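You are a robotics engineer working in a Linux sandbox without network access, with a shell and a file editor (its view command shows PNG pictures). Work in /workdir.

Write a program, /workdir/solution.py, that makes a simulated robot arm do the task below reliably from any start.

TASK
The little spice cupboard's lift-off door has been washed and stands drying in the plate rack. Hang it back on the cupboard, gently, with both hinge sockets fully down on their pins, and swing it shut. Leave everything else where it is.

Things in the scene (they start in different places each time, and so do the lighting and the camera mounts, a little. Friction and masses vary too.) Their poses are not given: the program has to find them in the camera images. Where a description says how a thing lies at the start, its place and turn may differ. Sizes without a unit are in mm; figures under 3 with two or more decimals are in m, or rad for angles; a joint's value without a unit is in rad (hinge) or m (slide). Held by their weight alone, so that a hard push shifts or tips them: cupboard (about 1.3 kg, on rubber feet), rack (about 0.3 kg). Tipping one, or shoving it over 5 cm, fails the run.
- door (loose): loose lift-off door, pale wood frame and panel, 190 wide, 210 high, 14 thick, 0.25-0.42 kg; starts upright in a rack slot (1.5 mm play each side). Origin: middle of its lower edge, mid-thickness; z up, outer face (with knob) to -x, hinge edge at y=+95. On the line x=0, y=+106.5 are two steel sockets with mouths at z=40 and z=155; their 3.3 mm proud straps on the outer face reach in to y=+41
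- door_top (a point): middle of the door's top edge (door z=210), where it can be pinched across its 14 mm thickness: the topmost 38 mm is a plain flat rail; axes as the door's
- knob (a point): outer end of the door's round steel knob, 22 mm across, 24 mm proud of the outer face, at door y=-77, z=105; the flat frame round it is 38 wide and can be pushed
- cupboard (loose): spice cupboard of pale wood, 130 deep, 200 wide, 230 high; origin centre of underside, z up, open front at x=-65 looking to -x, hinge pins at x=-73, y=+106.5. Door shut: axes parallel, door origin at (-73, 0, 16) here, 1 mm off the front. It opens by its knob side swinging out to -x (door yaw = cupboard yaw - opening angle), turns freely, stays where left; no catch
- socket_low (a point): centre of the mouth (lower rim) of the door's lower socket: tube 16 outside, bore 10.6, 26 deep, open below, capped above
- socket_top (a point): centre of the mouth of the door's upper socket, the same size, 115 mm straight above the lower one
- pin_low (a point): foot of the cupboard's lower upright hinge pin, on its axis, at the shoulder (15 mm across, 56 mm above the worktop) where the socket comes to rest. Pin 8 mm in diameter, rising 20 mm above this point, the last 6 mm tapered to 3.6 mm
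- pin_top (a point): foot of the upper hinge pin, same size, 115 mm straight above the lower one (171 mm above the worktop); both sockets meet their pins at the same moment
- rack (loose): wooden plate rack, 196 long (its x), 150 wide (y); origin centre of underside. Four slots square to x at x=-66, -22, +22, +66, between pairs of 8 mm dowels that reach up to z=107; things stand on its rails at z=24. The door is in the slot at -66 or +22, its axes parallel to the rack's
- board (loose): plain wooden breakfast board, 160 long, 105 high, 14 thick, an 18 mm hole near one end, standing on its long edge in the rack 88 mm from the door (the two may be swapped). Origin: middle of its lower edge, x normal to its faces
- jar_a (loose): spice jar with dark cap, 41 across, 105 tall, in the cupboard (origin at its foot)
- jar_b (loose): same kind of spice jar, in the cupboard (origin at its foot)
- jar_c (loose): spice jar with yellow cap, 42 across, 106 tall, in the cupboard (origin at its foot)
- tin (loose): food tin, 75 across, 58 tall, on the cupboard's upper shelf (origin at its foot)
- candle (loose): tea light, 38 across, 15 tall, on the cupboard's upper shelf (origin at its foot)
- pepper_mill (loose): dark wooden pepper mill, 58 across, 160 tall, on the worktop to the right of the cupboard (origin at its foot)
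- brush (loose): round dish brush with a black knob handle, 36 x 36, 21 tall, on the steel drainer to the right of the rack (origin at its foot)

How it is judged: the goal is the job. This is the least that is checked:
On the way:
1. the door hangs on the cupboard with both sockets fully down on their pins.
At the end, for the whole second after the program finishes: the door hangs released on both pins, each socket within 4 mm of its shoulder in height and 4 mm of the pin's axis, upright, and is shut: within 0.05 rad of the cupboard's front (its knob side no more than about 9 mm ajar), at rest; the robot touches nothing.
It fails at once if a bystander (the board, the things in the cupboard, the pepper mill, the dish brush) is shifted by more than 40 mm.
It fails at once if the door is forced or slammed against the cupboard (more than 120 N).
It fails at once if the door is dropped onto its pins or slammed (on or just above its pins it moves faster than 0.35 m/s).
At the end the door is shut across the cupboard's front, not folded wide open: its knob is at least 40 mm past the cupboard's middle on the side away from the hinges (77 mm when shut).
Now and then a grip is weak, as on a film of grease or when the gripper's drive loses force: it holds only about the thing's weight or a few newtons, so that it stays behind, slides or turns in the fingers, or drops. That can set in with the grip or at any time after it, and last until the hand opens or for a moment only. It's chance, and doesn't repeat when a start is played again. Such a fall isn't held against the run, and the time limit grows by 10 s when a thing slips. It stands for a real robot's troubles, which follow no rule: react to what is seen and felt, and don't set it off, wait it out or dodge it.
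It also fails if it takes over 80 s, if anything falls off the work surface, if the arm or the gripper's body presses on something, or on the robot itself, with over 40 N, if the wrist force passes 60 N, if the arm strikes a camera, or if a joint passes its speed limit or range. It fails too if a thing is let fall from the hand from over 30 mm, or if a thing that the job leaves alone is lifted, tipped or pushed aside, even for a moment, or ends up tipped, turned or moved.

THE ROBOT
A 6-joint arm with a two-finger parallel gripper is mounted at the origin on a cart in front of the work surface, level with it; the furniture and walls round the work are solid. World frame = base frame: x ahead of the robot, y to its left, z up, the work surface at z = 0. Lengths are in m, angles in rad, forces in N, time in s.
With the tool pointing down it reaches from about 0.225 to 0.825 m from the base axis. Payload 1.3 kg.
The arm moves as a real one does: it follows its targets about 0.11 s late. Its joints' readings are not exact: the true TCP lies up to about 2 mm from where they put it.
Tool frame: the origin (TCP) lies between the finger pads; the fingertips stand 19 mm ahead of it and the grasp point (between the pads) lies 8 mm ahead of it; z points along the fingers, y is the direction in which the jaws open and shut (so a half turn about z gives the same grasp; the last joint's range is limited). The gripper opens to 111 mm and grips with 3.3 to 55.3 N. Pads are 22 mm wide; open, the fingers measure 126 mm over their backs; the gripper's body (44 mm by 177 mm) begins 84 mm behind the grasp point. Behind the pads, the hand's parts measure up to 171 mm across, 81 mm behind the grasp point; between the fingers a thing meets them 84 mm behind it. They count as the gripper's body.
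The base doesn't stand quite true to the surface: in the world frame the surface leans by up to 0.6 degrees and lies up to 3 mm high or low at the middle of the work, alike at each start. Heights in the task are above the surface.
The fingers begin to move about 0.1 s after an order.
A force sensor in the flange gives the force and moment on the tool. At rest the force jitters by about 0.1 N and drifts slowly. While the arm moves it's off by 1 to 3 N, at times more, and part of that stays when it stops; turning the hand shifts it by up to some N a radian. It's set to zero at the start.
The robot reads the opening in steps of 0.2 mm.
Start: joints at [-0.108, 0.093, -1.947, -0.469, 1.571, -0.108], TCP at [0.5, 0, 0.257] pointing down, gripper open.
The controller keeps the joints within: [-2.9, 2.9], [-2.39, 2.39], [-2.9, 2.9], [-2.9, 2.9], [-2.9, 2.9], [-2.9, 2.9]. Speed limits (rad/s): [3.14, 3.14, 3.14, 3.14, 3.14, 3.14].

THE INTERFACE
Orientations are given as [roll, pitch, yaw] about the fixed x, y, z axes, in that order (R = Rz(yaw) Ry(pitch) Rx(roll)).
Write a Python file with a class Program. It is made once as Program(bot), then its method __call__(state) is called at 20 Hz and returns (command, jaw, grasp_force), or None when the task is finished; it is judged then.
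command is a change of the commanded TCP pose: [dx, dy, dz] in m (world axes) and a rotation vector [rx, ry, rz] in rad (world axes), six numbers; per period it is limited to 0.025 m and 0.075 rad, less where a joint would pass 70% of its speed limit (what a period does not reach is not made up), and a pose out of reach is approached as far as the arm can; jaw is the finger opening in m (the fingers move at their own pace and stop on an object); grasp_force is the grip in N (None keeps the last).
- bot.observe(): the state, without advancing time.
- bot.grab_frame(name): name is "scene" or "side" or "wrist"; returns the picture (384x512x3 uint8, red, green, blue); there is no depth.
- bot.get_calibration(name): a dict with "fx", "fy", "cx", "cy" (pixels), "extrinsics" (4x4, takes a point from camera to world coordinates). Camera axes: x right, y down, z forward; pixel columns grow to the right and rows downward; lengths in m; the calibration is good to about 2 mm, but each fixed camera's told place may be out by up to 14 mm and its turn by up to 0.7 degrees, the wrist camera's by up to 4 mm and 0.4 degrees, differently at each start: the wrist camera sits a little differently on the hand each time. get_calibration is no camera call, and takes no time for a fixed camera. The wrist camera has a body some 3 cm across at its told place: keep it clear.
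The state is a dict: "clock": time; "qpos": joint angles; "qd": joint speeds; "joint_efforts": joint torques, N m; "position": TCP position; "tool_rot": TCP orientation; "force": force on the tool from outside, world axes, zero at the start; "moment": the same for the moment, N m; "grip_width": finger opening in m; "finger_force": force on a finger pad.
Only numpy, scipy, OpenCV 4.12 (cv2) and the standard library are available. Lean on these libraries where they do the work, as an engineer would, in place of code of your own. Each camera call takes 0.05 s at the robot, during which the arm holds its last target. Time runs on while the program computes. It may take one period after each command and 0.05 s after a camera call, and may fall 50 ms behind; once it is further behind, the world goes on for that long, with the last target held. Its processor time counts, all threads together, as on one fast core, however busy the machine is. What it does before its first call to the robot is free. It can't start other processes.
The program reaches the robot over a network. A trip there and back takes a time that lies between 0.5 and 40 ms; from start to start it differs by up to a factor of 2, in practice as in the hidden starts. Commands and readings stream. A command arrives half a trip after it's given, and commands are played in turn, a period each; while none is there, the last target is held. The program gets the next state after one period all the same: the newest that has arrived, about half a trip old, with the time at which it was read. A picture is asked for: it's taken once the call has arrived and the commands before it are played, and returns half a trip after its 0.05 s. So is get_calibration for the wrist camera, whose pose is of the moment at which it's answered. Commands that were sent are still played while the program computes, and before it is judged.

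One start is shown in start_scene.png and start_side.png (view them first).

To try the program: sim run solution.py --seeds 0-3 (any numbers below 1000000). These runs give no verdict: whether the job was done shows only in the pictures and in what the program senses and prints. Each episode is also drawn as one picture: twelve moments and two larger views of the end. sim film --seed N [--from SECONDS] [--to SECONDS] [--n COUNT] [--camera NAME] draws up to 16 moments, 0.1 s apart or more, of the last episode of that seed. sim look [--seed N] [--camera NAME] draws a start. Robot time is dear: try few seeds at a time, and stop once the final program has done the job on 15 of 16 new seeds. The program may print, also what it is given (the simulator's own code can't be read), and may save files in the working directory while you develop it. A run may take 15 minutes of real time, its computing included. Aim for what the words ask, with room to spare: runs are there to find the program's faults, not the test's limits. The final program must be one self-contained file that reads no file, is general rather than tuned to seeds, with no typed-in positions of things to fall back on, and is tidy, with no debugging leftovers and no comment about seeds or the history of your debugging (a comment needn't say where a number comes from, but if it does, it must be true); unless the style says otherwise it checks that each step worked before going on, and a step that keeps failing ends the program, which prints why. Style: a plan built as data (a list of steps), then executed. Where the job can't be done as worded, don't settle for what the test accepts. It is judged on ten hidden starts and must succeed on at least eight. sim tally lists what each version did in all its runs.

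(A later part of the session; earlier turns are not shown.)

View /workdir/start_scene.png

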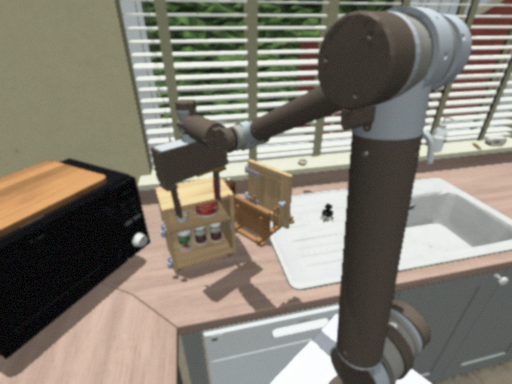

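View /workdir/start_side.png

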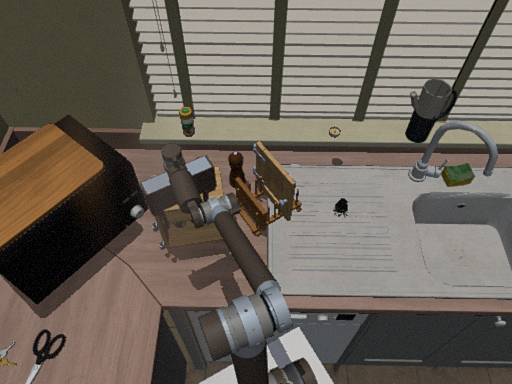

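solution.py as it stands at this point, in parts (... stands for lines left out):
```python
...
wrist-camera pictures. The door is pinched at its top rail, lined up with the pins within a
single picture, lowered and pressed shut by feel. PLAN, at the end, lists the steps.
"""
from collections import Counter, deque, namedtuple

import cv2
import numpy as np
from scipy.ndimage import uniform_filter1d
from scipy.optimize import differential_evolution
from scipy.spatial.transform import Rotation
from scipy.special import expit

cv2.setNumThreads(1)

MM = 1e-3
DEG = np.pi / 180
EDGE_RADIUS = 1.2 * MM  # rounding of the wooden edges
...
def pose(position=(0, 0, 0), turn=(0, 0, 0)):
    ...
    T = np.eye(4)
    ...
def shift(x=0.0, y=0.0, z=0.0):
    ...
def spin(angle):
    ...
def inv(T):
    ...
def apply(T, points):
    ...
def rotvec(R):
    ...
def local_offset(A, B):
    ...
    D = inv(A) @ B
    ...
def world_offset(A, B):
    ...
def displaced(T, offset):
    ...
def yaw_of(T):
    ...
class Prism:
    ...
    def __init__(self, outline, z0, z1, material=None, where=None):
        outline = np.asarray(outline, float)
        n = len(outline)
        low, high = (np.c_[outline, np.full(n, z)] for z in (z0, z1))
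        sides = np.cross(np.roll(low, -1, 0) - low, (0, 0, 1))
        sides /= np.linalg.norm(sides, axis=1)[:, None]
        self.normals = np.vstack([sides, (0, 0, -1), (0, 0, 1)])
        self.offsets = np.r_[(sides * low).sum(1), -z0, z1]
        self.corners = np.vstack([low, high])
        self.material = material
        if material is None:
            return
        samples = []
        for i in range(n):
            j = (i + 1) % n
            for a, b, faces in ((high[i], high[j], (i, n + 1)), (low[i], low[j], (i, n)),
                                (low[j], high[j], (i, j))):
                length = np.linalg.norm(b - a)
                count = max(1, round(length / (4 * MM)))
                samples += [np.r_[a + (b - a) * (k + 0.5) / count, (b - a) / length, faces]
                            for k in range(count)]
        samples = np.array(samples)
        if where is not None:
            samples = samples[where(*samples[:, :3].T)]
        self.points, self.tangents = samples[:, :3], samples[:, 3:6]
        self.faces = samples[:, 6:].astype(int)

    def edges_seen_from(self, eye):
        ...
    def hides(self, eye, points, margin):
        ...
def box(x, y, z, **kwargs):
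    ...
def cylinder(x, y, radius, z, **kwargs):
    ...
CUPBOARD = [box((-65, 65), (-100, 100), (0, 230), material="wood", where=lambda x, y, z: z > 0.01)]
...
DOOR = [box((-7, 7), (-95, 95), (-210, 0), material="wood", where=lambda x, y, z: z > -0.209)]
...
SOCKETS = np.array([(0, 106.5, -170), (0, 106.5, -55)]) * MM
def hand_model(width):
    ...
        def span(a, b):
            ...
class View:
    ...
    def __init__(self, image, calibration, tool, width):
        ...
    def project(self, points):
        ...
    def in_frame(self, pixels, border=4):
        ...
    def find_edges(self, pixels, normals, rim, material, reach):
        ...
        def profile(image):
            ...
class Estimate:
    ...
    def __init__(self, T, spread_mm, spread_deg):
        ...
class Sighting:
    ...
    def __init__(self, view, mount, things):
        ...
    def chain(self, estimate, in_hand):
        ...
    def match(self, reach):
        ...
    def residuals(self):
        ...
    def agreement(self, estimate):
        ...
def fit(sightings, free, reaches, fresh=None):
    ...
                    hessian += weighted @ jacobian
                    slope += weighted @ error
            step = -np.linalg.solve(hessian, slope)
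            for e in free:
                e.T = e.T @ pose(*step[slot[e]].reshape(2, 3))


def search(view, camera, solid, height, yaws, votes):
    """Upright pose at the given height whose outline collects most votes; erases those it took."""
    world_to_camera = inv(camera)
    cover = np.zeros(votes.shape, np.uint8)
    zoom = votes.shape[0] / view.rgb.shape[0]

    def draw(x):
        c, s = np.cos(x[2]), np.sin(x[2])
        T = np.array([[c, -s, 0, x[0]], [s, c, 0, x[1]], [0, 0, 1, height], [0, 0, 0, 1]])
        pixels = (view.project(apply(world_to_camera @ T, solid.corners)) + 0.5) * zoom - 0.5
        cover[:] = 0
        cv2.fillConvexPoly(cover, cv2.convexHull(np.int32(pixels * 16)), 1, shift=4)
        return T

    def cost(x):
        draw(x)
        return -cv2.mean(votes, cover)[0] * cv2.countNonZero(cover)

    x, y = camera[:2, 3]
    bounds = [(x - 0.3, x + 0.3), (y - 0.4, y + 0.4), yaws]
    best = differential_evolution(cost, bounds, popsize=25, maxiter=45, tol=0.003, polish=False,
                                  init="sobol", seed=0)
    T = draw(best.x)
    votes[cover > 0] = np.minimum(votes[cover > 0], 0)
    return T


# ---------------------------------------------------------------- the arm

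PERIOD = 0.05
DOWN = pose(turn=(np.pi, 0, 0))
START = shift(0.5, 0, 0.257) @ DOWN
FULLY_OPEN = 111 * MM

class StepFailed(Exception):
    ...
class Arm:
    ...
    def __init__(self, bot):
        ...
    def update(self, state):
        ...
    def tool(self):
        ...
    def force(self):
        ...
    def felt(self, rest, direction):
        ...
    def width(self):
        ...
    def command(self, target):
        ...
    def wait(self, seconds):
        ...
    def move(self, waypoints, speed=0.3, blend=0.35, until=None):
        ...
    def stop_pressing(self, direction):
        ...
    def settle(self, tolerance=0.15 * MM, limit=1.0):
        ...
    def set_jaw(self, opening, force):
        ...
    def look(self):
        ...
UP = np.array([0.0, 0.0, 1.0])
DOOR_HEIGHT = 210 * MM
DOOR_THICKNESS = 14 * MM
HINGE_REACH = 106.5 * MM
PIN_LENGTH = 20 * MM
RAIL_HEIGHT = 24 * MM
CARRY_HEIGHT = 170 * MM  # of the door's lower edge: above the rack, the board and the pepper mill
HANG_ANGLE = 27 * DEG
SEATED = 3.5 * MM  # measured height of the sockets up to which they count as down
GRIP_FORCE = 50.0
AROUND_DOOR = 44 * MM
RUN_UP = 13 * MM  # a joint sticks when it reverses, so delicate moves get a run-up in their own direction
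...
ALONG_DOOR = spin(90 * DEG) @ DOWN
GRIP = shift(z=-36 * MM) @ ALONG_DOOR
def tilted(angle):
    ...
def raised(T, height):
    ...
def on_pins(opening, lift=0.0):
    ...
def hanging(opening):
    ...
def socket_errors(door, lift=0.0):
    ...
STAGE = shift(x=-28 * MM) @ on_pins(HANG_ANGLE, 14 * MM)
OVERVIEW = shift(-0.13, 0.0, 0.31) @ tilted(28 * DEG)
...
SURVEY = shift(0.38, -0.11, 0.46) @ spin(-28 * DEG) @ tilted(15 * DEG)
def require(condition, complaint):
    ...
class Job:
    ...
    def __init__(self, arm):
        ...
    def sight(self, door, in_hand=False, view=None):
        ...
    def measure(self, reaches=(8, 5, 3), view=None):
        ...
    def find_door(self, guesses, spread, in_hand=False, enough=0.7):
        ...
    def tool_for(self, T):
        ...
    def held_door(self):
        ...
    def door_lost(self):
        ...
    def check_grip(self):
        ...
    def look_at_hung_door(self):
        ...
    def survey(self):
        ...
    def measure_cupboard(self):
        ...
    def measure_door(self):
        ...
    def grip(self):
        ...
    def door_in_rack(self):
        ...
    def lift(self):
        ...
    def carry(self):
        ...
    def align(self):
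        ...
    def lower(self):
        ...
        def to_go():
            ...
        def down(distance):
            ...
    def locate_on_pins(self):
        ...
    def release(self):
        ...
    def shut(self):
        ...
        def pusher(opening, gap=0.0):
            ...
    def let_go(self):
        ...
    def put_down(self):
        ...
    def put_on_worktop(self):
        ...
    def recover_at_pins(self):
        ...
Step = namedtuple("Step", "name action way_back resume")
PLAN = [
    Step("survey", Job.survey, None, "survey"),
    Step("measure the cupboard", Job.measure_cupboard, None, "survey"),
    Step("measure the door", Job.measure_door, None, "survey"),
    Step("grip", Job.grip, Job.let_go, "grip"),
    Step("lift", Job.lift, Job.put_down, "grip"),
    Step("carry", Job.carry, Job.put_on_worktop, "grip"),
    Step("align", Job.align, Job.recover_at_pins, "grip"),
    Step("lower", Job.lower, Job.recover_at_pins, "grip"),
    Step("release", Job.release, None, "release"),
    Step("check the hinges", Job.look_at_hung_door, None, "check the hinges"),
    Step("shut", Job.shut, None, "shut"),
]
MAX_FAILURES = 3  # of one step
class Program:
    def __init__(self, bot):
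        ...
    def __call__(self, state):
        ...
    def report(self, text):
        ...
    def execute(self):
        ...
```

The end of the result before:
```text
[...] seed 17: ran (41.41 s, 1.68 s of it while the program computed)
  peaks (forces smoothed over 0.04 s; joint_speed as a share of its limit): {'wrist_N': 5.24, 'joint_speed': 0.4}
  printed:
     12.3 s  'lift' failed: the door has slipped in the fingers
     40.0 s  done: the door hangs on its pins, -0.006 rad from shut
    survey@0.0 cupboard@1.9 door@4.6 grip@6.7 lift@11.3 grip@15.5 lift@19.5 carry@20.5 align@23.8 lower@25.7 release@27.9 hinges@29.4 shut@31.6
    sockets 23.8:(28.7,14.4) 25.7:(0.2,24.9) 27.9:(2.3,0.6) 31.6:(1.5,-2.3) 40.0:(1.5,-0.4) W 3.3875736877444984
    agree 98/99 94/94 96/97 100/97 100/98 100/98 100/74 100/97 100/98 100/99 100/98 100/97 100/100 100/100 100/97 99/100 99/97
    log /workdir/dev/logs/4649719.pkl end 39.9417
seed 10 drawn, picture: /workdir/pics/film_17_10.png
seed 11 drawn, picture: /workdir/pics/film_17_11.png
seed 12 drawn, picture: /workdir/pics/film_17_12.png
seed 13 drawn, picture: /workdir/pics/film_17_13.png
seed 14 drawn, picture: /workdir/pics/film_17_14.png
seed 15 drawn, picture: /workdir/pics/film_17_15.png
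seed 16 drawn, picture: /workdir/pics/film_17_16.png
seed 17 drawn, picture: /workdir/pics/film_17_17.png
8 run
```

```bash
cd /workdir; python3 dev/show.py 4609529 v; cp dev/t.png dev/t2.png;  python3 dev/show.py 4646521 v 0 1 2 3 4 5 6 7; cp dev/t.png dev/t3.png; python3 dev/show.py 4652636 s 11.3 15.4 2 | cut -c1-130; python3 dev/show.py 4649719 s 11 15.4 2| cut -c1-130; python3 dev/show.py 4652636 v 5 6 7 8 | sed -n 5,10p;  python3 dev/show.py 4649719 v 5 6 7 8 | sed -n 5,10p
```

View /workdir/dev/t2.png

View /workdir/dev/t3.png

```text
0 1.9 agree [0.99 0.04 0.97] arm [ 0.02 -0.01 -0.11 -0.00  0.05 -0.00] door [-6.83 11.45  0.05  0.00  0.01 -2.62]
1 4.3 agree [0.99 0.25 0.93] arm [ 0.00 -0.01 -0.01 -0.03  0.06 -0.01] door [ 1.47  9.81  0.04 -0.37 -0.68 -1.93]
2 6.2 agree [0.97 0.54 0.93] arm [ 0.06  0.03 -0.10 -0.01  0.04  0.00] door [-30.82 -16.07   0.02   0.02   0.02  22.44]
3 8.7 agree [0.95 0.24 0.93] arm [ 0.61  0.09 -0.08 -0.00 -0.00 -0.03] door [-31.60 -16.13  -1.86   0.02   0.00  22.59]
4 10.5 agree [0.94 0.24 0.67] arm [ 1.14 -0.17 -0.21  0.00  0.03 -0.01] door [-31.93 -16.61  -4.01  -0.04   0.02  22.80]
5 13.1 agree [0.97 0.36 0.97] arm [-0.02 -0.01  0.02 -0.02  0.05 -0.00] door [-3.20 10.37  0.03 -0.27  0.14  6.95]
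0 1.9 agree [0.98 0.10 0.97] arm [ 0.04 -0.02 -0.14 -0.00  0.07 -0.00] door [-2.55  2.57  0.04 -0.01 -0.06 -0.38]
1 4.2 agree [0.97 0.64 0.97] arm [-0.07 -0.04  0.25 -0.01  0.06 -0.01] door [ 3.19 -9.48  2.22  0.21  0.30 -2.06]
2 6.9 agree [0.96 0.00 0.97] arm [ 0.10 -0.88 -0.24 -0.02  0.05 -0.05] door [-0.00  0.00  0.00  0.00  0.00  0.00]
3 10.2 agree [1.00 0.43 0.97] arm [ 0.75  0.24  0.90 -0.01  0.02  0.04] door [ 3.23 -1.03  5.12 -0.10  0.65 -2.18]
4 13.4 agree [0.98 0.77 0.97] arm [ 0.11 -0.01 -0.38  0.00  0.10  0.00] door [ 1.41 -1.13 -2.20 -0.28  0.54  0.31]
5 15.8 agree [0.96 0.95 0.97] arm [ 0.07 -0.65  0.11 -0.02  0.04  0.03] door [ 2.02 -1.34 -1.40 -0.44  0.49  0.27]
6 17.8 agree [0.99 0.84 0.97] arm [-0.06  0.74  0.46 -0.05  0.02 -0.06] door [ 1.70 -1.63 -1.30 -0.51  0.53  0.24]
7 19.2 agree [1.00 0.85 0.97] arm [ 0.20  0.47  0.58  0.05 -0.02 -0.01] door [ 1.51 -1.75 -0.92 -0.48  0.52  0.29]
8 21.5 agree [0.98 0.89 1.00] arm [-0.19  0.23  1.02  0.04  0.03  0.03] door [ 1.51 -1.75 -0.92 -0.48  0.52  0.29]
9 22.5 agree [0.98 0.92 0.00] arm [-0.01  0.05  1.47 -0.01 -0.04 -0.01] door [-0.02  0.50 -0.92 -0.54  0.20 -0.03]
10 23.5 agree [0.99 0.89 0.00] arm [ 0.03  0.10  1.22 -0.01 -0.02  0.01] door [ 0.02  0.08 -0.09 -0.06  0.08 -0.03]
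11 27.0 agree [0.99 0.93 0.00] arm [ 2.09 -1.03  0.58 -0.01  0.02 -0.04] door [ 0.00  0.00  0.09 -0.18  0.05  0.01]
12 28.9 agree [0.99 0.94 0.00] arm [ 2.01 -0.95  0.32 -0.01  0.02 -0.03] door [-0.03 -0.04  0.21 -0.05  0.12 -0.02]
13 31.1 agree [1.00 0.84 0.00] arm [ 1.90 -1.24  0.09 -0.06  0.00 -0.05] door [ 1.22 -0.59 -0.43 -0.06  0.67  0.34]
14 34.9 agree [1.00 1.00 0.00] arm [-0.05 -0.74 -0.58  0.02  0.00 -0.03] door [ 0.74 -0.16 -1.19 -0.41 -0.16  0.44]
15 43.5 agree [1.00 0.96 0.00] arm [-0.22 -0.64 -0.58  0.03  0.03 -0.00] door [ 0.33 -0.45 -0.61  0.03  0.09  0.42]
11.32 [ 494.1 -236.6  198.4] e [0.3 0.7 0.4] [-0.1  0.2  1.5] F [ 0.3  0.3 -0.5] w30.5 ff0.0
11.42 [ 494.1 -236.6  198.4] e [0.2 0.7 0.4] [-0.5  0.3  1.4] F [ 2.0  0.2 -1.9] w15.2 ff0.9
11.52 [ 494.1 -236.6  198.4] e [0.2 0.3 0.4] [ -0.0   0.2 -11.1] F [ 0.7  0.2 -1.0] w13.1 ff50.0
11.62 [ 494.1 -236.6  198.7] e [0.2 0.3 0.2] [ -0.5   0.3 -12.4] F [ 0.2  0.0 -1.1] w13.1 ff37.5
11.87 [ 494.1 -236.7  201.1] e [ 0.1  0.3 -2.2] [  1.1  -0.6 -12.4] F [ 0.7  0.0 -0.7] w13.5 ff16.4
11.97 [ 494.2 -236.7  205.9] e [-0.2  0.8 -6.9] [  4.1   0.7 -10.4] F [ 1.0  0.2 -2.8] w13.5 ff16.4
12.07 [ 494.2 -236.7  211.9] e [ -1.0   0.3 -10.4] [ 1.7  4.0 -6.9] F [ 0.1  0.5 -2.3] w13.7 ff16.4
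12.17 [ 494.3 -236.8  216.3] e [-0.6  0.1 -8.8] [ 0.7  2.0 -4.6] F [ 0.2  0.4 -2.4] w13.9 ff16.4
12.27 [ 494.3 -236.8  218.3] e [-0.1 -0.1 -4.5] [-0.3 -0.3 -3.0] F [ 0.5  0.6 -1.7] w13.9 ff16.4
12.37 [ 494.3 -236.8  218.4] e [ 0.0 -0.1 -0.8] [-0.4 -0.7 -2.1] F [-0.0  0.1 -1.7] w13.9 ff16.4
12.47 [ 494.3 -236.8  218.4] e [-0.0 -0.1  0.5] [-0.3 -0.4 -1.6] F [ 0.4  0.0 -2.1] w13.9 ff16.4
12.57 [ 494.3 -236.8  218.4] e [-0.0 -0.1  0.5] [-0.2 -0.1 -1.3] F [ 0.9 -0.2 -2.2] w13.9 ff16.4
12.82 [ 494.3 -236.8  217.0] e [-0.1 -0.1  1.8] [-0.2 -0.0 -0.5] F [ 0.8 -0.2 -2.0] w13.9 ff16.4
12.93 [ 494.4 -236.8  213.4] e [-0.1 -0.1  5.5] [-0.2 -0.3 -0.3] F [ 0.8  0.1 -1.9] w13.9 ff16.4
13.03 [ 494.4 -236.8  209.4] e [ 0.1 -0.3  9.7] [-1.0 -2.5  0.7] F [-0.7 -0.2 -2.5] w13.9 ff16.4
13.12 [ 494.5 -236.8  205.4] e [ 2.9 -0.4 15.2] [ -2.0 -16.8   6.4] F [-0.8  0.6  0.6] w13.9 ff16.4
13.22 [ 494.5 -236.8  219.5] e [ 3.8 -0.2 -2.6] [ -1.1 -19.6   6.3] F [0.9 0.1 1.6] w13.9 ff16.4
13.32 [ 494.5 -236.8  219.5] e [ 0.9  0.6 -4.6] [ 2.8 -5.2 -6.8] F [ 0.6 -0.3 -0.7] w13.9 ff20.0
13.43 [ 494.5 -236.8  219.5] e [-2.1 -0.1 -5.2] [ 0.1 10.5 -2.4] F [ 0.5  0.1 -1.0] w16.4 ff0.0
13.53 [ 494.5 -236.8  219.5] e [-1.9 -0.2 -4.2] [-0.1 10.1 -1.5] F [ 1.0  0.1 -0.4] w17.0 ff0.0
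13.62 [ 494.5 -236.8  216.3] e [-1.1 -0.2  0.8] [ 0.2  6.1 -1.1] F [ 0.2  0.0 -0.6] w17.0 ff0.0
13.72 [ 494.5 -236.8  216.3] e [-0.9  0.0  0.7] [ 0.9  5.2 -0.7] F [ 0.4 -0.1 -1.3] w17.0 ff0.0
13.82 [ 494.5 -236.8  216.3] e [ 0.4 -0.6  2.2] [-2.0 -1.0 -0.4] F [ 0.6  0.0 -0.3] w23.4 ff0.0
13.93 [ 494.5 -236.8  216.3] e [ 0.3 -0.5  1.8] [-1.3 -0.6 -0.4] F [ 0.5 -0.0 -0.6] w38.0 ff0.0
14.03 [ 494.5 -236.8  216.3] e [ 0.6 -0.6  2.0] [-1.8 -1.9 -0.3] F [ 0.3  0.1 -0.8] w43.2 ff0.0
14.12 [ 494.5 -236.8  216.3] e [ 0.8 -0.6  2.3] [-2.1 -2.9 -0.2] F [ 0.5 -0.3 -0.2] w43.8 ff0.0
14.22 [ 494.5 -236.8  218.4] e [ 0.7 -0.6  0.0] [-1.8 -2.6 -0.1] F [ 0.8  0.1 -0.7] w44.0 ff0.0
14.32 [ 494.5 -236.8  224.8] e [ 0.7 -0.6 -6.4] [-1.8 -2.7 -0.1] F [ 0.6  0.0 -0.4] w44.0 ff0.0
14.43 [ 494.6 -236.8  235.5] e [ -1.2   0.5 -17.6] [ 2.3  3.9 -0.1] F [ 0.2  0.3 -1.1] w44.0 ff0.0
14.53 [ 494.6 -236.8  249.3] e [ -2.3   1.1 -25.6] [5.1 8.2 0.0] F [-0.1  0.6 -1.8] w44.0 ff0.0
14.62 [ 494.6 -236.8  259.6] e [ -1.1   0.4 -22.0] [2.1 3.4 0.2] F [-0.3 -0.3 -0.6] w44.0 ff0.0
14.72 [ 494.6 -236.8  265.6] e [ -0.7   0.2 -14.9] [1.0 1.4 0.3] F [ 0.1  0.1 -1.0] w44.0 ff0.0
14.82 [ 494.7 -236.8  267.3] e [-0.6  0.1 -7.3] [0.7 0.9 0.3] F [ 0.7  0.5 -0.6] w44.0 ff0.0
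14.93 [ 494.7 -236.8  267.3] e [-0.4 -0.1 -1.8] [0.2 0.3 0.3] F [ 0.4 -0.2 -0.2] w44.0 ff0.0
15.03 [ 494.7 -236.8  267.3] e [-0.4 -0.0 -0.5] [0.7 1.0 0.3] F [ 0.5  0.2 -0.8] w44.0 ff0.0
15.12 [ 494.7 -236.8  267.3] e [-0.5  0.0 -0.5] [1.0 1.5 0.3] F [ 0.5  0.1 -0.7] w44.0 ff0.0
15.22 [ 494.7 -236.8  267.3] e [-0.3 -0.1 -0.2] [ 0.7  1.1 -0.1] F [ 0.4  0.3 -0.7] w44.0 ff0.0
11.03 [ 473.2 -223.5  198.0] e [0.2 0.4 0.5] [-0.1  0.1  0.7] F [ 0.0  0.1 -0.6] w21.6 ff0.0
11.12 [ 473.2 -223.5  198.0] e [0.1 0.1 0.5] [-0.7  0.3 -1.7] F [ 0.3 -0.1 -0.2] w13.1 ff50.0
11.22 [ 473.2 -223.5  198.0] e [0.1 0.1 0.5] [-0.6  0.2 -1.6] F [ 0.4 -0.1 -0.7] w13.1 ff50.0
11.45 [ 473.2 -223.5  199.2] e [ 0.1  0.2 -0.7] [ 0.1 -0.0 -1.2] F [ 0.2 -0.2 -0.7] w13.7 ff8.4
11.55 [ 473.2 -223.5  202.8] e [-0.0  0.4 -4.3] [ 1.0  0.6 -1.1] F [ 0.6 -0.2 -1.3] w13.7 ff8.4
11.65 [ 473.2 -223.5  208.5] e [-0.5  0.5 -8.3] [ 1.6  2.3 -2.0] F [-0.3 -0.6 -1.3] w13.9 ff8.4
11.75 [ 473.3 -223.6  214.0] e [-0.3  0.4 -9.0] [ 0.9  1.5 -2.5] F [ 0.1  0.3 -1.4] w13.9 ff8.4
11.85 [ 473.3 -223.6  217.2] e [ 0.0  0.2 -6.0] [-0.2 -0.2 -2.7] F [ 0.4 -0.1 -1.1] w13.9 ff8.4
11.95 [ 473.3 -223.6  218.0] e [ 0.2  0.1 -1.9] [-0.6 -1.1 -2.8] F [ 0.2  0.5 -1.0] w13.9 ff8.4
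12.05 [ 473.3 -223.6  218.0] e [0.2 0.1 0.3] [-0.6 -0.9 -2.8] F [ 0.3 -0.3 -0.8] w13.9 ff8.4
12.15 [ 473.3 -223.6  218.0] e [0.1 0.1 0.5] [-0.3 -0.3 -2.8] F [ 0.3 -0.1 -1.0] w13.9 ff8.4
12.25 [ 473.3 -223.6  217.6] e [0.1 0.1 0.9] [-0.2 -0.1 -2.8] F [ 0.5 -0.1 -1.0] w13.9 ff8.4
12.48 [ 473.3 -223.6  215.0] e [0.1 0.2 3.6] [-0.2 -0.2 -1.4] F [ 0.0  0.1 -0.8] w13.9 ff8.4
12.58 [ 473.4 -223.6  211.0] e [0.0 0.1 7.6] [-0.4 -0.4 -0.7] F [-0.4  0.5 -0.7] w13.9 ff8.4
12.68 [ 473.4 -223.7  207.0] e [ 2.3  0.0 13.0] [ -1.6 -12.0   0.1] F [-0.5  0.5 -0.1] w13.9 ff8.4
12.78 [ 473.4 -223.7  203.0] e [ 3.4  0.1 14.3] [ -1.3 -17.1   0.3] F [0.3 0.3 1.1] w13.9 ff8.4
12.88 [ 473.5 -223.7  199.0] e [ 1.9  0.1 11.5] [-1.1 -9.9  0.5] F [0.2 0.2 0.1] w13.9 ff8.4
12.98 [ 473.5 -223.8  195.8] e [1.2 0.2 8.9] [-0.5 -6.1  0.6] F [-0.0  0.5  0.9] w13.9 ff8.4
13.08 [ 473.5 -223.8  195.1] e [0.6 0.2 4.4] [ 0.1 -2.9  0.7] F [ 0.3 -0.2  0.8] w13.9 ff8.4
13.18 [ 473.5 -223.8  197.6] e [ 0.3  0.3 -1.1] [ 0.4 -0.8  0.7] F [0.2 0.2 0.5] w13.3 ff8.4
13.28 [ 473.5 -223.8  197.6] e [-0.1  0.1 -1.4] [-0.4  0.9  0.7] F [-0.1  0.0 -0.5] w13.1 ff22.9
13.38 [ 473.5 -223.8  197.6] e [-0.3  0.3 -1.4] [0.4 1.7 0.7] F [-0.1  0.0 -0.1] w16.2 ff0.0
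13.48 [ 473.5 -223.8  197.6] e [-0.6  0.5 -1.9] [1.5 3.5 0.8] F [ 0.0 -0.0 -0.3] w17.0 ff0.0
13.58 [ 473.5 -223.8  196.0] e [-0.6  0.5 -0.1] [1.8 3.5 0.6] F [-0.3 -0.2 -0.1] w17.0 ff0.0
13.68 [ 473.5 -223.8  196.0] e [-0.7  0.2 -0.0] [1.6 3.2 0.1] F [-0.1  0.1 -0.1] w17.0 ff0.0
13.78 [ 473.5 -223.8  196.0] e [-0.8  0.2 -0.2] [ 1.7  3.3 -0.1] F [-0.2  0.3 -0.6] w24.4 ff0.0
13.88 [ 473.5 -223.8  196.0] e [-0.4 -0.0  0.2] [ 0.7  1.6 -0.0] F [-0.2  0.1 -0.8] w39.0 ff0.0
13.98 [ 473.5 -223.8  196.0] e [-0.3 -0.1  0.4] [ 0.3  1.0 -0.1] F [-0.0  0.1 -0.5] w43.4 ff0.0
14.08 [ 473.5 -223.8  196.0] e [-0.3 -0.1  0.3] [ 0.3  1.0 -0.1] F [-0.1  0.1 -0.5] w43.8 ff0.0
14.18 [ 473.5 -223.8  198.1] e [-0.2 -0.2 -1.7] [ 0.0  0.6 -0.1] F [-0.1  0.2 -0.6] w44.0 ff0.0
14.28 [ 473.5 -223.8  204.5] e [-0.2 -0.2 -8.1] [-0.0  0.5 -0.0] F [-0.3  0.1 -0.6] w44.0 ff0.0
14.38 [ 473.5 -223.8  215.2] e [ -1.9   0.8 -19.0] [ 4.7  8.3 -0.4] F [-0.1  0.6 -1.2] w44.0 ff0.0
14.48 [ 473.5 -223.8  229.7] e [ -1.4   0.6 -24.7] [ 4.1  6.8 -0.4] F [ 0.3  0.0 -0.6] w44.0 ff0.0
14.58 [ 473.5 -223.8  244.7] e [ -0.7   0.2 -26.1] [ 2.3  3.9 -0.3] F [-0.1  0.2 -0.9] w44.0 ff0.0
14.68 [ 473.5 -223.8  256.5] e [ -0.5   0.1 -23.2] [ 1.9  3.0 -0.3] F [-0.5  0.5 -0.2] w44.0 ff0.0
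14.78 [ 473.5 -223.8  263.9] e [ -0.1  -0.1 -16.3] [ 0.7  1.2 -0.3] F [-0.3 -0.1 -0.7] w44.0 ff0.0
14.88 [ 473.5 -223.8  267.1] e [-0.1 -0.2 -9.2] [ 0.5  0.8 -0.4] F [ 0.4  0.1 -0.2] w44.0 ff0.0
14.98 [ 473.5 -223.8  267.1] e [-0.1 -0.1 -2.9] [ 0.4  0.7 -0.3] F [-0.1 -0.3 -0.1] w44.0 ff0.0
15.08 [ 473.5 -223.8  267.1] e [-0.2 -0.1 -0.7] [ 0.5  0.7 -0.3] F [ 0.4  0.3 -0.6] w44.0 ff0.0
15.18 [ 473.5 -223.8  267.1] e [-0.4 -0.0 -0.6] [ 1.0  1.6 -0.3] F [ 0.3  0.3 -0.6] w44.0 ff0.0
15.28 [ 473.5 -223.8  267.1] e [-0.3 -0.1 -0.2] [ 0.7  1.1 -0.3] F [ 0.2  0.4 -0.5] w44.0 ff0.0
15.38 [ 473.5 -223.8  267.1] e [-0.2 -0.1  0.1] [ 0.4  0.7 -0.4] F [ 0.3  0.2 -0.6] w44.0 ff0.0
4 10.7 agree [1.00 0.90 0.25] arm [ 0.56  0.24  1.03  0.02 -0.10  0.06] door [-0.53  2.99 -0.66 -0.55  0.57 -0.40]
5 11.7 agree [1.00 0.98 0.00] arm [ 0.68  0.26  1.17 -0.01 -0.09 -0.02] door [-0.04  0.09 -0.96 -0.43  0.35  0.05]
6 12.7 agree [1.00 0.66 0.00] arm [ 0.54  0.24  1.11  0.00 -0.05 -0.00] door [-0.98 -0.67 -9.92 -1.90 -0.32  0.26]
7 15.4 agree [1.00 0.86 0.70] arm [0.28 0.29 0.59 0.04 0.01 0.03] door [-1.04 -1.78 -1.28 -0.24  0.02 -0.31]
8 16.7 agree [1.00 0.90 0.75] arm [ 0.35  0.23  0.68  0.03 -0.04  0.03] door [ 0.05  0.16 -0.91 -0.18 -0.13 -0.02]
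9 18.9 agree [1.00 0.87 0.25] arm [ 0.33 -0.12  1.60 -0.06 -0.09  0.09] door [ 0.05  0.16 -0.91 -0.18 -0.13 -0.02]
4 10.3 agree [1.00 0.98 0.25] arm [ 0.36  0.29  0.83  0.01 -0.04  0.05] door [-1.84 -0.53 -0.86 -0.43  0.36  0.78]
5 11.3 agree [1.00 0.99 0.00] arm [ 0.37  0.16  1.00 -0.00 -0.03  0.03] door [-0.10  0.33 -0.56 -0.49  0.13 -0.06]
6 12.3 agree [1.00 0.74 0.00] arm [ 0.31  0.24  0.85 -0.00 -0.03  0.04] door [ -1.04  -1.15 -11.35  -1.24  -0.02   0.14]
7 15.5 agree [1.00 0.98 0.70] arm [ 0.15  0.31  0.52  0.00 -0.01  0.04] door [-0.11 -0.05 -0.71 -0.28 -0.06 -0.07]
8 16.3 agree [1.00 0.98 0.70] arm [0.13 0.27 0.55 0.00 0.00 0.04] door [-0.01  0.11 -0.33 -0.18  0.03 -0.03]
9 18.4 agree [1.00 0.99 0.25] arm [ 0.09 -0.00  1.08 -0.07 -0.09  0.12] door [-0.01  0.11 -0.33 -0.18  0.03 -0.03]
```

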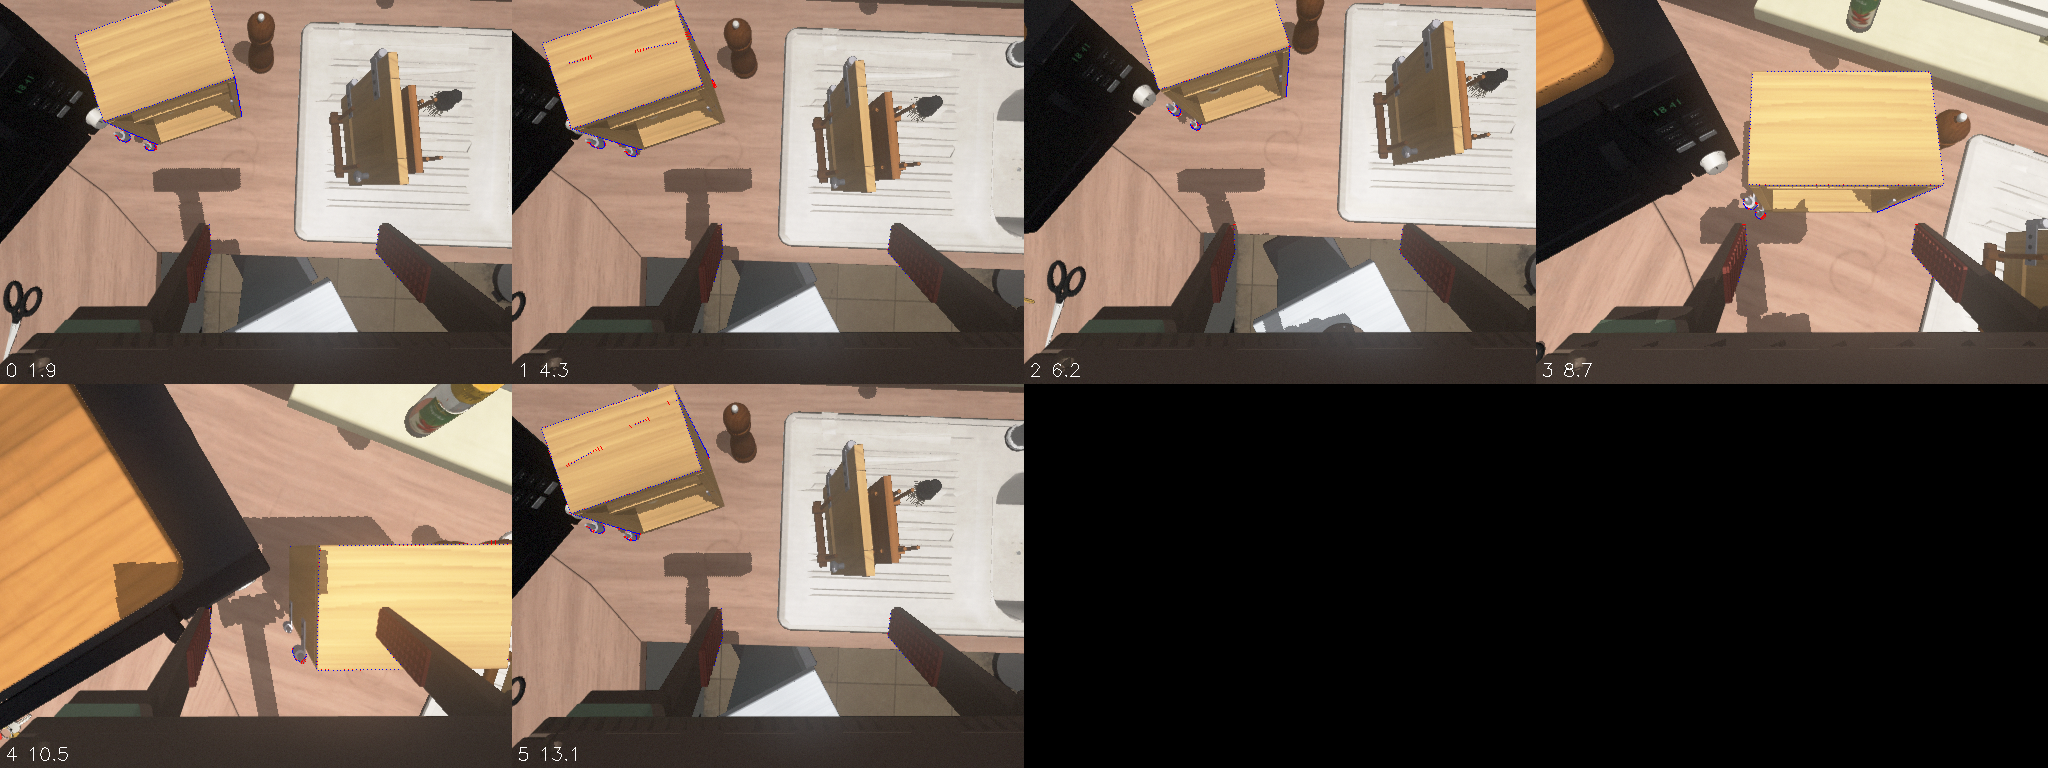

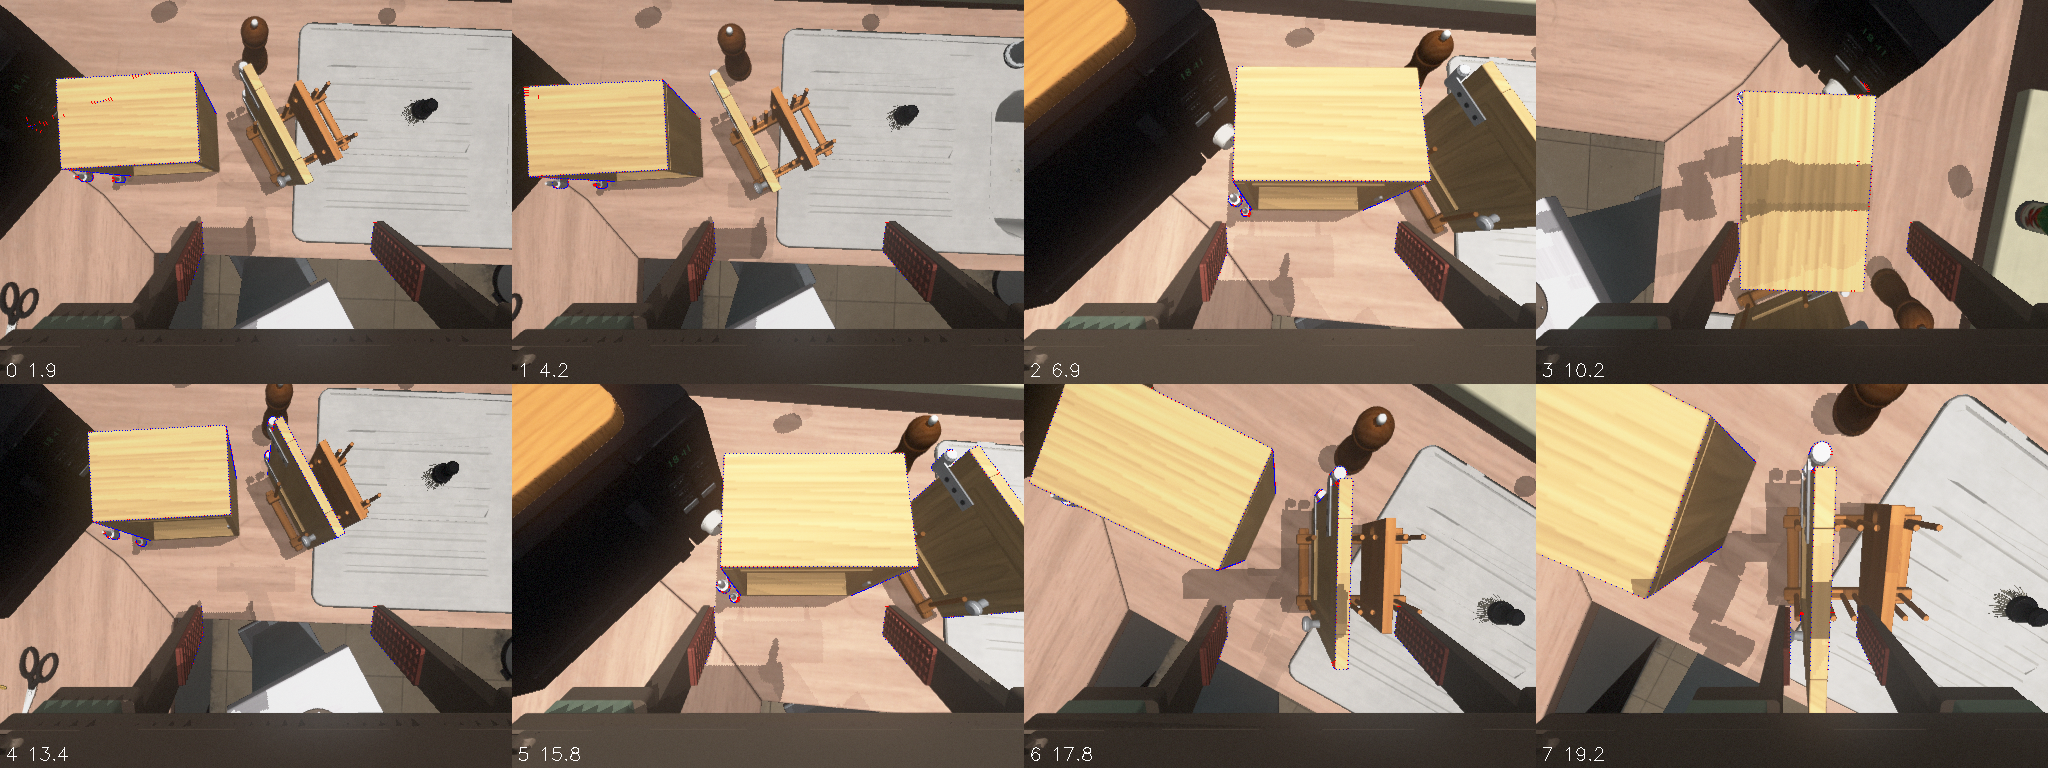

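```bash
cd /workdir; python3 - <<'E'
s=open('solution.py').read()
def rep(a,b):
    global s
    assert s.count(a)==1,a
    s=s.replace(a,b)
a=s.index("def search("); b=s.index("# ---------------------------------------------------------------- the arm")
s=s[:a]+'''class FloorPlan:
    """Map of the worktop showing where a picture allows a column of pale wood to stand."""

    CELL = 3 * MM

    def __init__(self, view, camera, top):
        x, y = camera[:2, 3]
        self.grid = np.stack(np.meshgrid(np.arange(x - 0.3, x + 0.42, self.CELL),
                                         np.arange(y - 0.45, y + 0.4, self.CELL)), -1)

        def wood_at(z):
            points = np.dstack([self.grid, np.full(self.grid.shape[:2], z)])
            pixels = view.project(apply(inv(camera), points)).astype(np.float32)
            return cv2.remap(view.material["wood"], pixels, None, cv2.INTER_LINEAR)

        self.wood = wood_at(top) * np.mean([wood_at(top - depth) for depth in (0.04, 0.09, 0.14, 0.19)], 0) ** 2

    def covered(self, points, size, margin):
        return (abs(points) < np.array(size) / 2 + margin).all(-1)

    def block(self, T, size):
        """Mark a footprint as taken."""
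        self.wood[self.covered((self.grid - T[:2, 3]) @ T[:2, :2], size, 6 * MM)] = -0.5

    def search(self, size, z, yaws, count):
        """The poses, best first, at which a footprint of this size is filled and its surround is not."""
        half = int(np.hypot(*size) / 2 / self.CELL) + 5
        cells = np.stack(np.meshgrid(*[np.arange(-half, half + 1) * self.CELL] * 2), -1)
        scores = []
        for yaw in yaws:
            points = cells @ spin(yaw)[:2, :2]
            inside = self.covered(points, size, 0)
            surround = self.covered(points, size, 12 * MM) & ~inside
            scores.append(cv2.filter2D(self.wood, -1, inside / inside.sum())
                          - cv2.filter2D(abs(self.wood), -1, 0.7 * surround / surround.sum()))
        best, best_yaw = np.max(scores, 0), yaws[np.argmax(scores, 0)]
        peaks = np.argwhere(best == maximum_filter(best, 5))
        peaks = peaks[np.argsort(-best[tuple(peaks.T)])[:count]]
        return [shift(*self.grid[i, j], z) @ spin(best_yaw[i, j]) for i, j in peaks]


'''+s[b:]
rep("import uniform_filter1d","import maximum_filter, uniform_filter1d")
rep("from scipy.optimize import differential_evolution\n","")
rep("        self.corners = np.vstack([low, high])\n","")
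open('solution.py','w').write(s)
E
cat > dev/t3.py <<'E'
import sys,pickle,time,glob; sys.path.insert(0,'.')
from solution import *
np.set_printoptions(precision=1,suppress=True,linewidth=200)
O=[]
for f in sorted(glob.glob('dev/logs/*.pkl')):
    L=pickle.load(open(f,'rb'))
    for _,r in L['sight']:
        if r['tool'][2,3]<.44: continue
        (fx,fy),(cx,cy)=r['K']; v=View(r['img'],dict(fx=fx,fy=fy,cx=cx,cy=cy),r['tool'],r['w'])
        told=pose((.0799,-.0237,-.1458),Rotation.from_euler('xyz',(-16.2,0,90),degrees=True).as_rotvec())
        t=time.time()
        P=FloorPlan(v,v.tool@told,.23); w=P.wood.copy()
        C=P.search((.13,.2),0,np.arange(-80,50,3)*DEG,1)[0]; P.block(C,(.13,.2))
        Ds=P.search((.014,.19),.234,np.arange(-200,-20,2)*DEG,3); t=time.time()-t
        out=[]
        for D in Ds:
            m=Estimate(told,2.5,.25);c=Estimate(C,(30,30,2.5),(.4,.4,10));d=Estimate(D,(30,30,3),(.4,1,10))
            s=Sighting(v,m,[(CUPBOARD,c,False),(DOOR,d,False)]); fit([s],[m,c,d],(12,8,5,3))
            out.append(f"{s.agreement(c):.2f}/{s.agreement(d):.2f} {local_offset(D,d.T)[[0,1,5]]*(1000,1000,57)}")
        print(f[-11:-4],f'{t:.2f}',C[:2,3]*1000,round(yaw_of(C)/DEG),local_offset(C,c.T)[[0,1,5]]*(1000,1000,57),Ds[0][:2,3]*1000,round(yaw_of(Ds[0])/DEG),*out)
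        O.append(cv2.resize(np.uint8(v.material['wood']*255),None,fx=.6,fy=.6))
while len(O)%5:O.append(O[0]*0)
cv2.imwrite('dev/t.png',np.vstack([np.hstack(O[i:i+5]) for i in range(0,len(O),5)]))
E
python3 dev/t3.py
```

View /workdir/dev/t.png

```text
4065022 0.79 [630.  -14.8] -8 [ 0.1 -3.5  0.2] [ 522.  -242.8] -106 0.99/0.98 [ 2.9 -5.5  0.5] 0.99/0.98 [3.3 4.  0.5] 0.99/0.98 [  2.5 -14.9   0.5]
4276696 0.74 [630.  -14.8] -8 [ 0.1 -3.5  0.2] [ 522.  -242.8] -106 0.99/0.98 [ 2.9 -5.5  0.5] 0.99/0.98 [3.3 4.  0.5] 0.99/0.98 [  2.5 -14.9   0.5]
4497873 0.73 [552.1   9.5] -26 [1.4 4.  1.3] [ 399.1 -314.5] -120 0.97/0.99 [-2.2  5.3  0.3] 0.98/0.99 [ -2.1 -18.8   0.3] 0.98/0.07 [  1.9 -11.4  -1.1]
4498333 0.74 [581.9 -12.2] -14 [-0.5  2.6 -0.9] [ 431.9 -333.2] -112 0.96/1.00 [-2.  -0.1 -0.2] 0.97/0.09 [ -1.2 -11.8  -8.7] 0.97/0.25 [ -3.2 -12.1   6.1]
4499829 0.73 [612.  -17.8] -23 [-1.5  6.3 -1.3] [ 498.  -170.8] -90 0.97/0.97 [-0.4 -0.3 -1.2] 0.97/0.17 [-11.3   7.2 -14.1] 0.97/0.14 [ 4.2  3.  -2.6]
4500432 0.73 [672.  -68.8] -26 [2.7 8.9 2.4] [ 378.  -386.8] -114 0.56/0.99 [-1.6 -2.8  0.4] 0.59/0.08 [ 2.2 -8.8  1.8] 0.60/0.16 [-8.5 14.  -1.8]
4593160 0.74 [ 639.  -110.8] -23 [ 1.7 -0.8  0. ] [ 501.  -269.8] -94 0.99/1.00 [ 3.4  0.7 -1.4] 0.99/0.53 [  2.6 -23.5  -1.5] 0.98/0.76 [10.9  3.1  0.6]
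4593942 0.72 [672.  -44.8] -23 [-2.8  0.7  0.4] [ 522.  -194.8] -104 0.97/0.98 [-1.1 -3.  -0.1] 0.97/0.98 [-1.   9.2 -0.1] 0.97/0.99 [-1.  21.6 -0.1]
4593980 0.70 [543.1  21.6] -26 [2.4 4.8 0.4] [ 456.1 -350.4] -124 0.98/0.98 [-3.5  6.3 -0.6] 0.98/0.97 [ -3.4 -26.1  -0.6] 0.98/0.14 [-4.6 -6.7 -3.3]
4595572 0.69 [687.  -41.8] -29 [27.9 10.2  1.8] [ 492.  -149.8] -94 0.63/1.00 [-4.   3.7 -0.3] 0.60/0.24 [49.8 20.8 43.1] 0.61/0.18 [-9.5  2.1 -7.7]
4609529 0.72 [654.  -65.8] -11 [2.2 1.3 1.2] [576.  -56.8] 168 0.99/0.58 [-11.5  -3.3   0.6] 0.99/0.64 [-11.7 -15.7   1.2] 0.99/0.41 [-3.3 11.  -6.5]
4609529 0.73 [655.2 -65.6] -11 [1.4 2.8 1.5] [577.2 -56.6] 168 0.98/0.45 [-8.   8.2  1.5] 0.98/0.44 [-8.  -6.9  1.7] 0.99/0.16 [-4.8  7.3 -9.1]
4609529 0.71 [630.8 -50.3] -29 [ 4.5 -7.7 -9.7] [ 417.8 -338.3] -110 0.31/0.64 [-5.6 -5.8 -2.6] 0.33/0.64 [-5.8  3.8 -2.6] 0.31/0.64 [ -5.3 -15.2  -2.6]
4609529 0.70 [654.7 -63.5] -11 [2.3 1.  1.5] [573.7 -69.5] 168 0.98/0.45 [-8.5 -5.   1.5] 0.98/0.45 [-8.7 10.1  1.6] 0.98/0.16 [-5.1  7.4 -8.3]
4646521 0.71 [590.9  11.8] -26 [-1.3 -2.6  1. ] [ 488.9 -177.2] -90 0.97/0.75 [ 2.9 -5.   0.3] 1.00/0.06 [-1.3  7.   1.6] 0.98/0.08 [ -3.6 -10.8  -3.3]
4646521 0.71 [601.1  33.4] -26 [ -0.9 -25.2   1. ] [ 487.1 -176.6] -90 0.97/0.96 [ 2.6 -2.4  0.3] 0.96/0.36 [  7.3 -27.    0.6] 0.97/0.38 [ 0.6 12.4  0.7]
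4646521 0.72 [592.   12.3] -26 [-1.7 -4.2  1. ] [ 487.  -179.7] -90 0.98/0.77 [ 1.  -3.   0.4] 0.98/0.09 [-7.7 11.1 13.5] 1.00/0.19 [-12.   21.6  16.2]
4649719 0.72 [588.  -62.8] -20 [-4.4  0.9  1. ] [ 474.  -227.8] -92 0.99/1.00 [-3.6 -0.1  0.4] 0.98/0.37 [  0.3 -17.9  -7.6] 0.98/0.38 [ 0.7 -1.7 -7.6]
4652636 0.72 [609.  -68.8] -20 [3.9 0.8 0.6] [ 501.  -236.8] -78 0.99/0.82 [-0.7 -5.3 -1.5] 0.99/0.71 [ -0.4 -21.   -1.5] 0.99/0.43 [ 0.4  3.9 -1.5]
```

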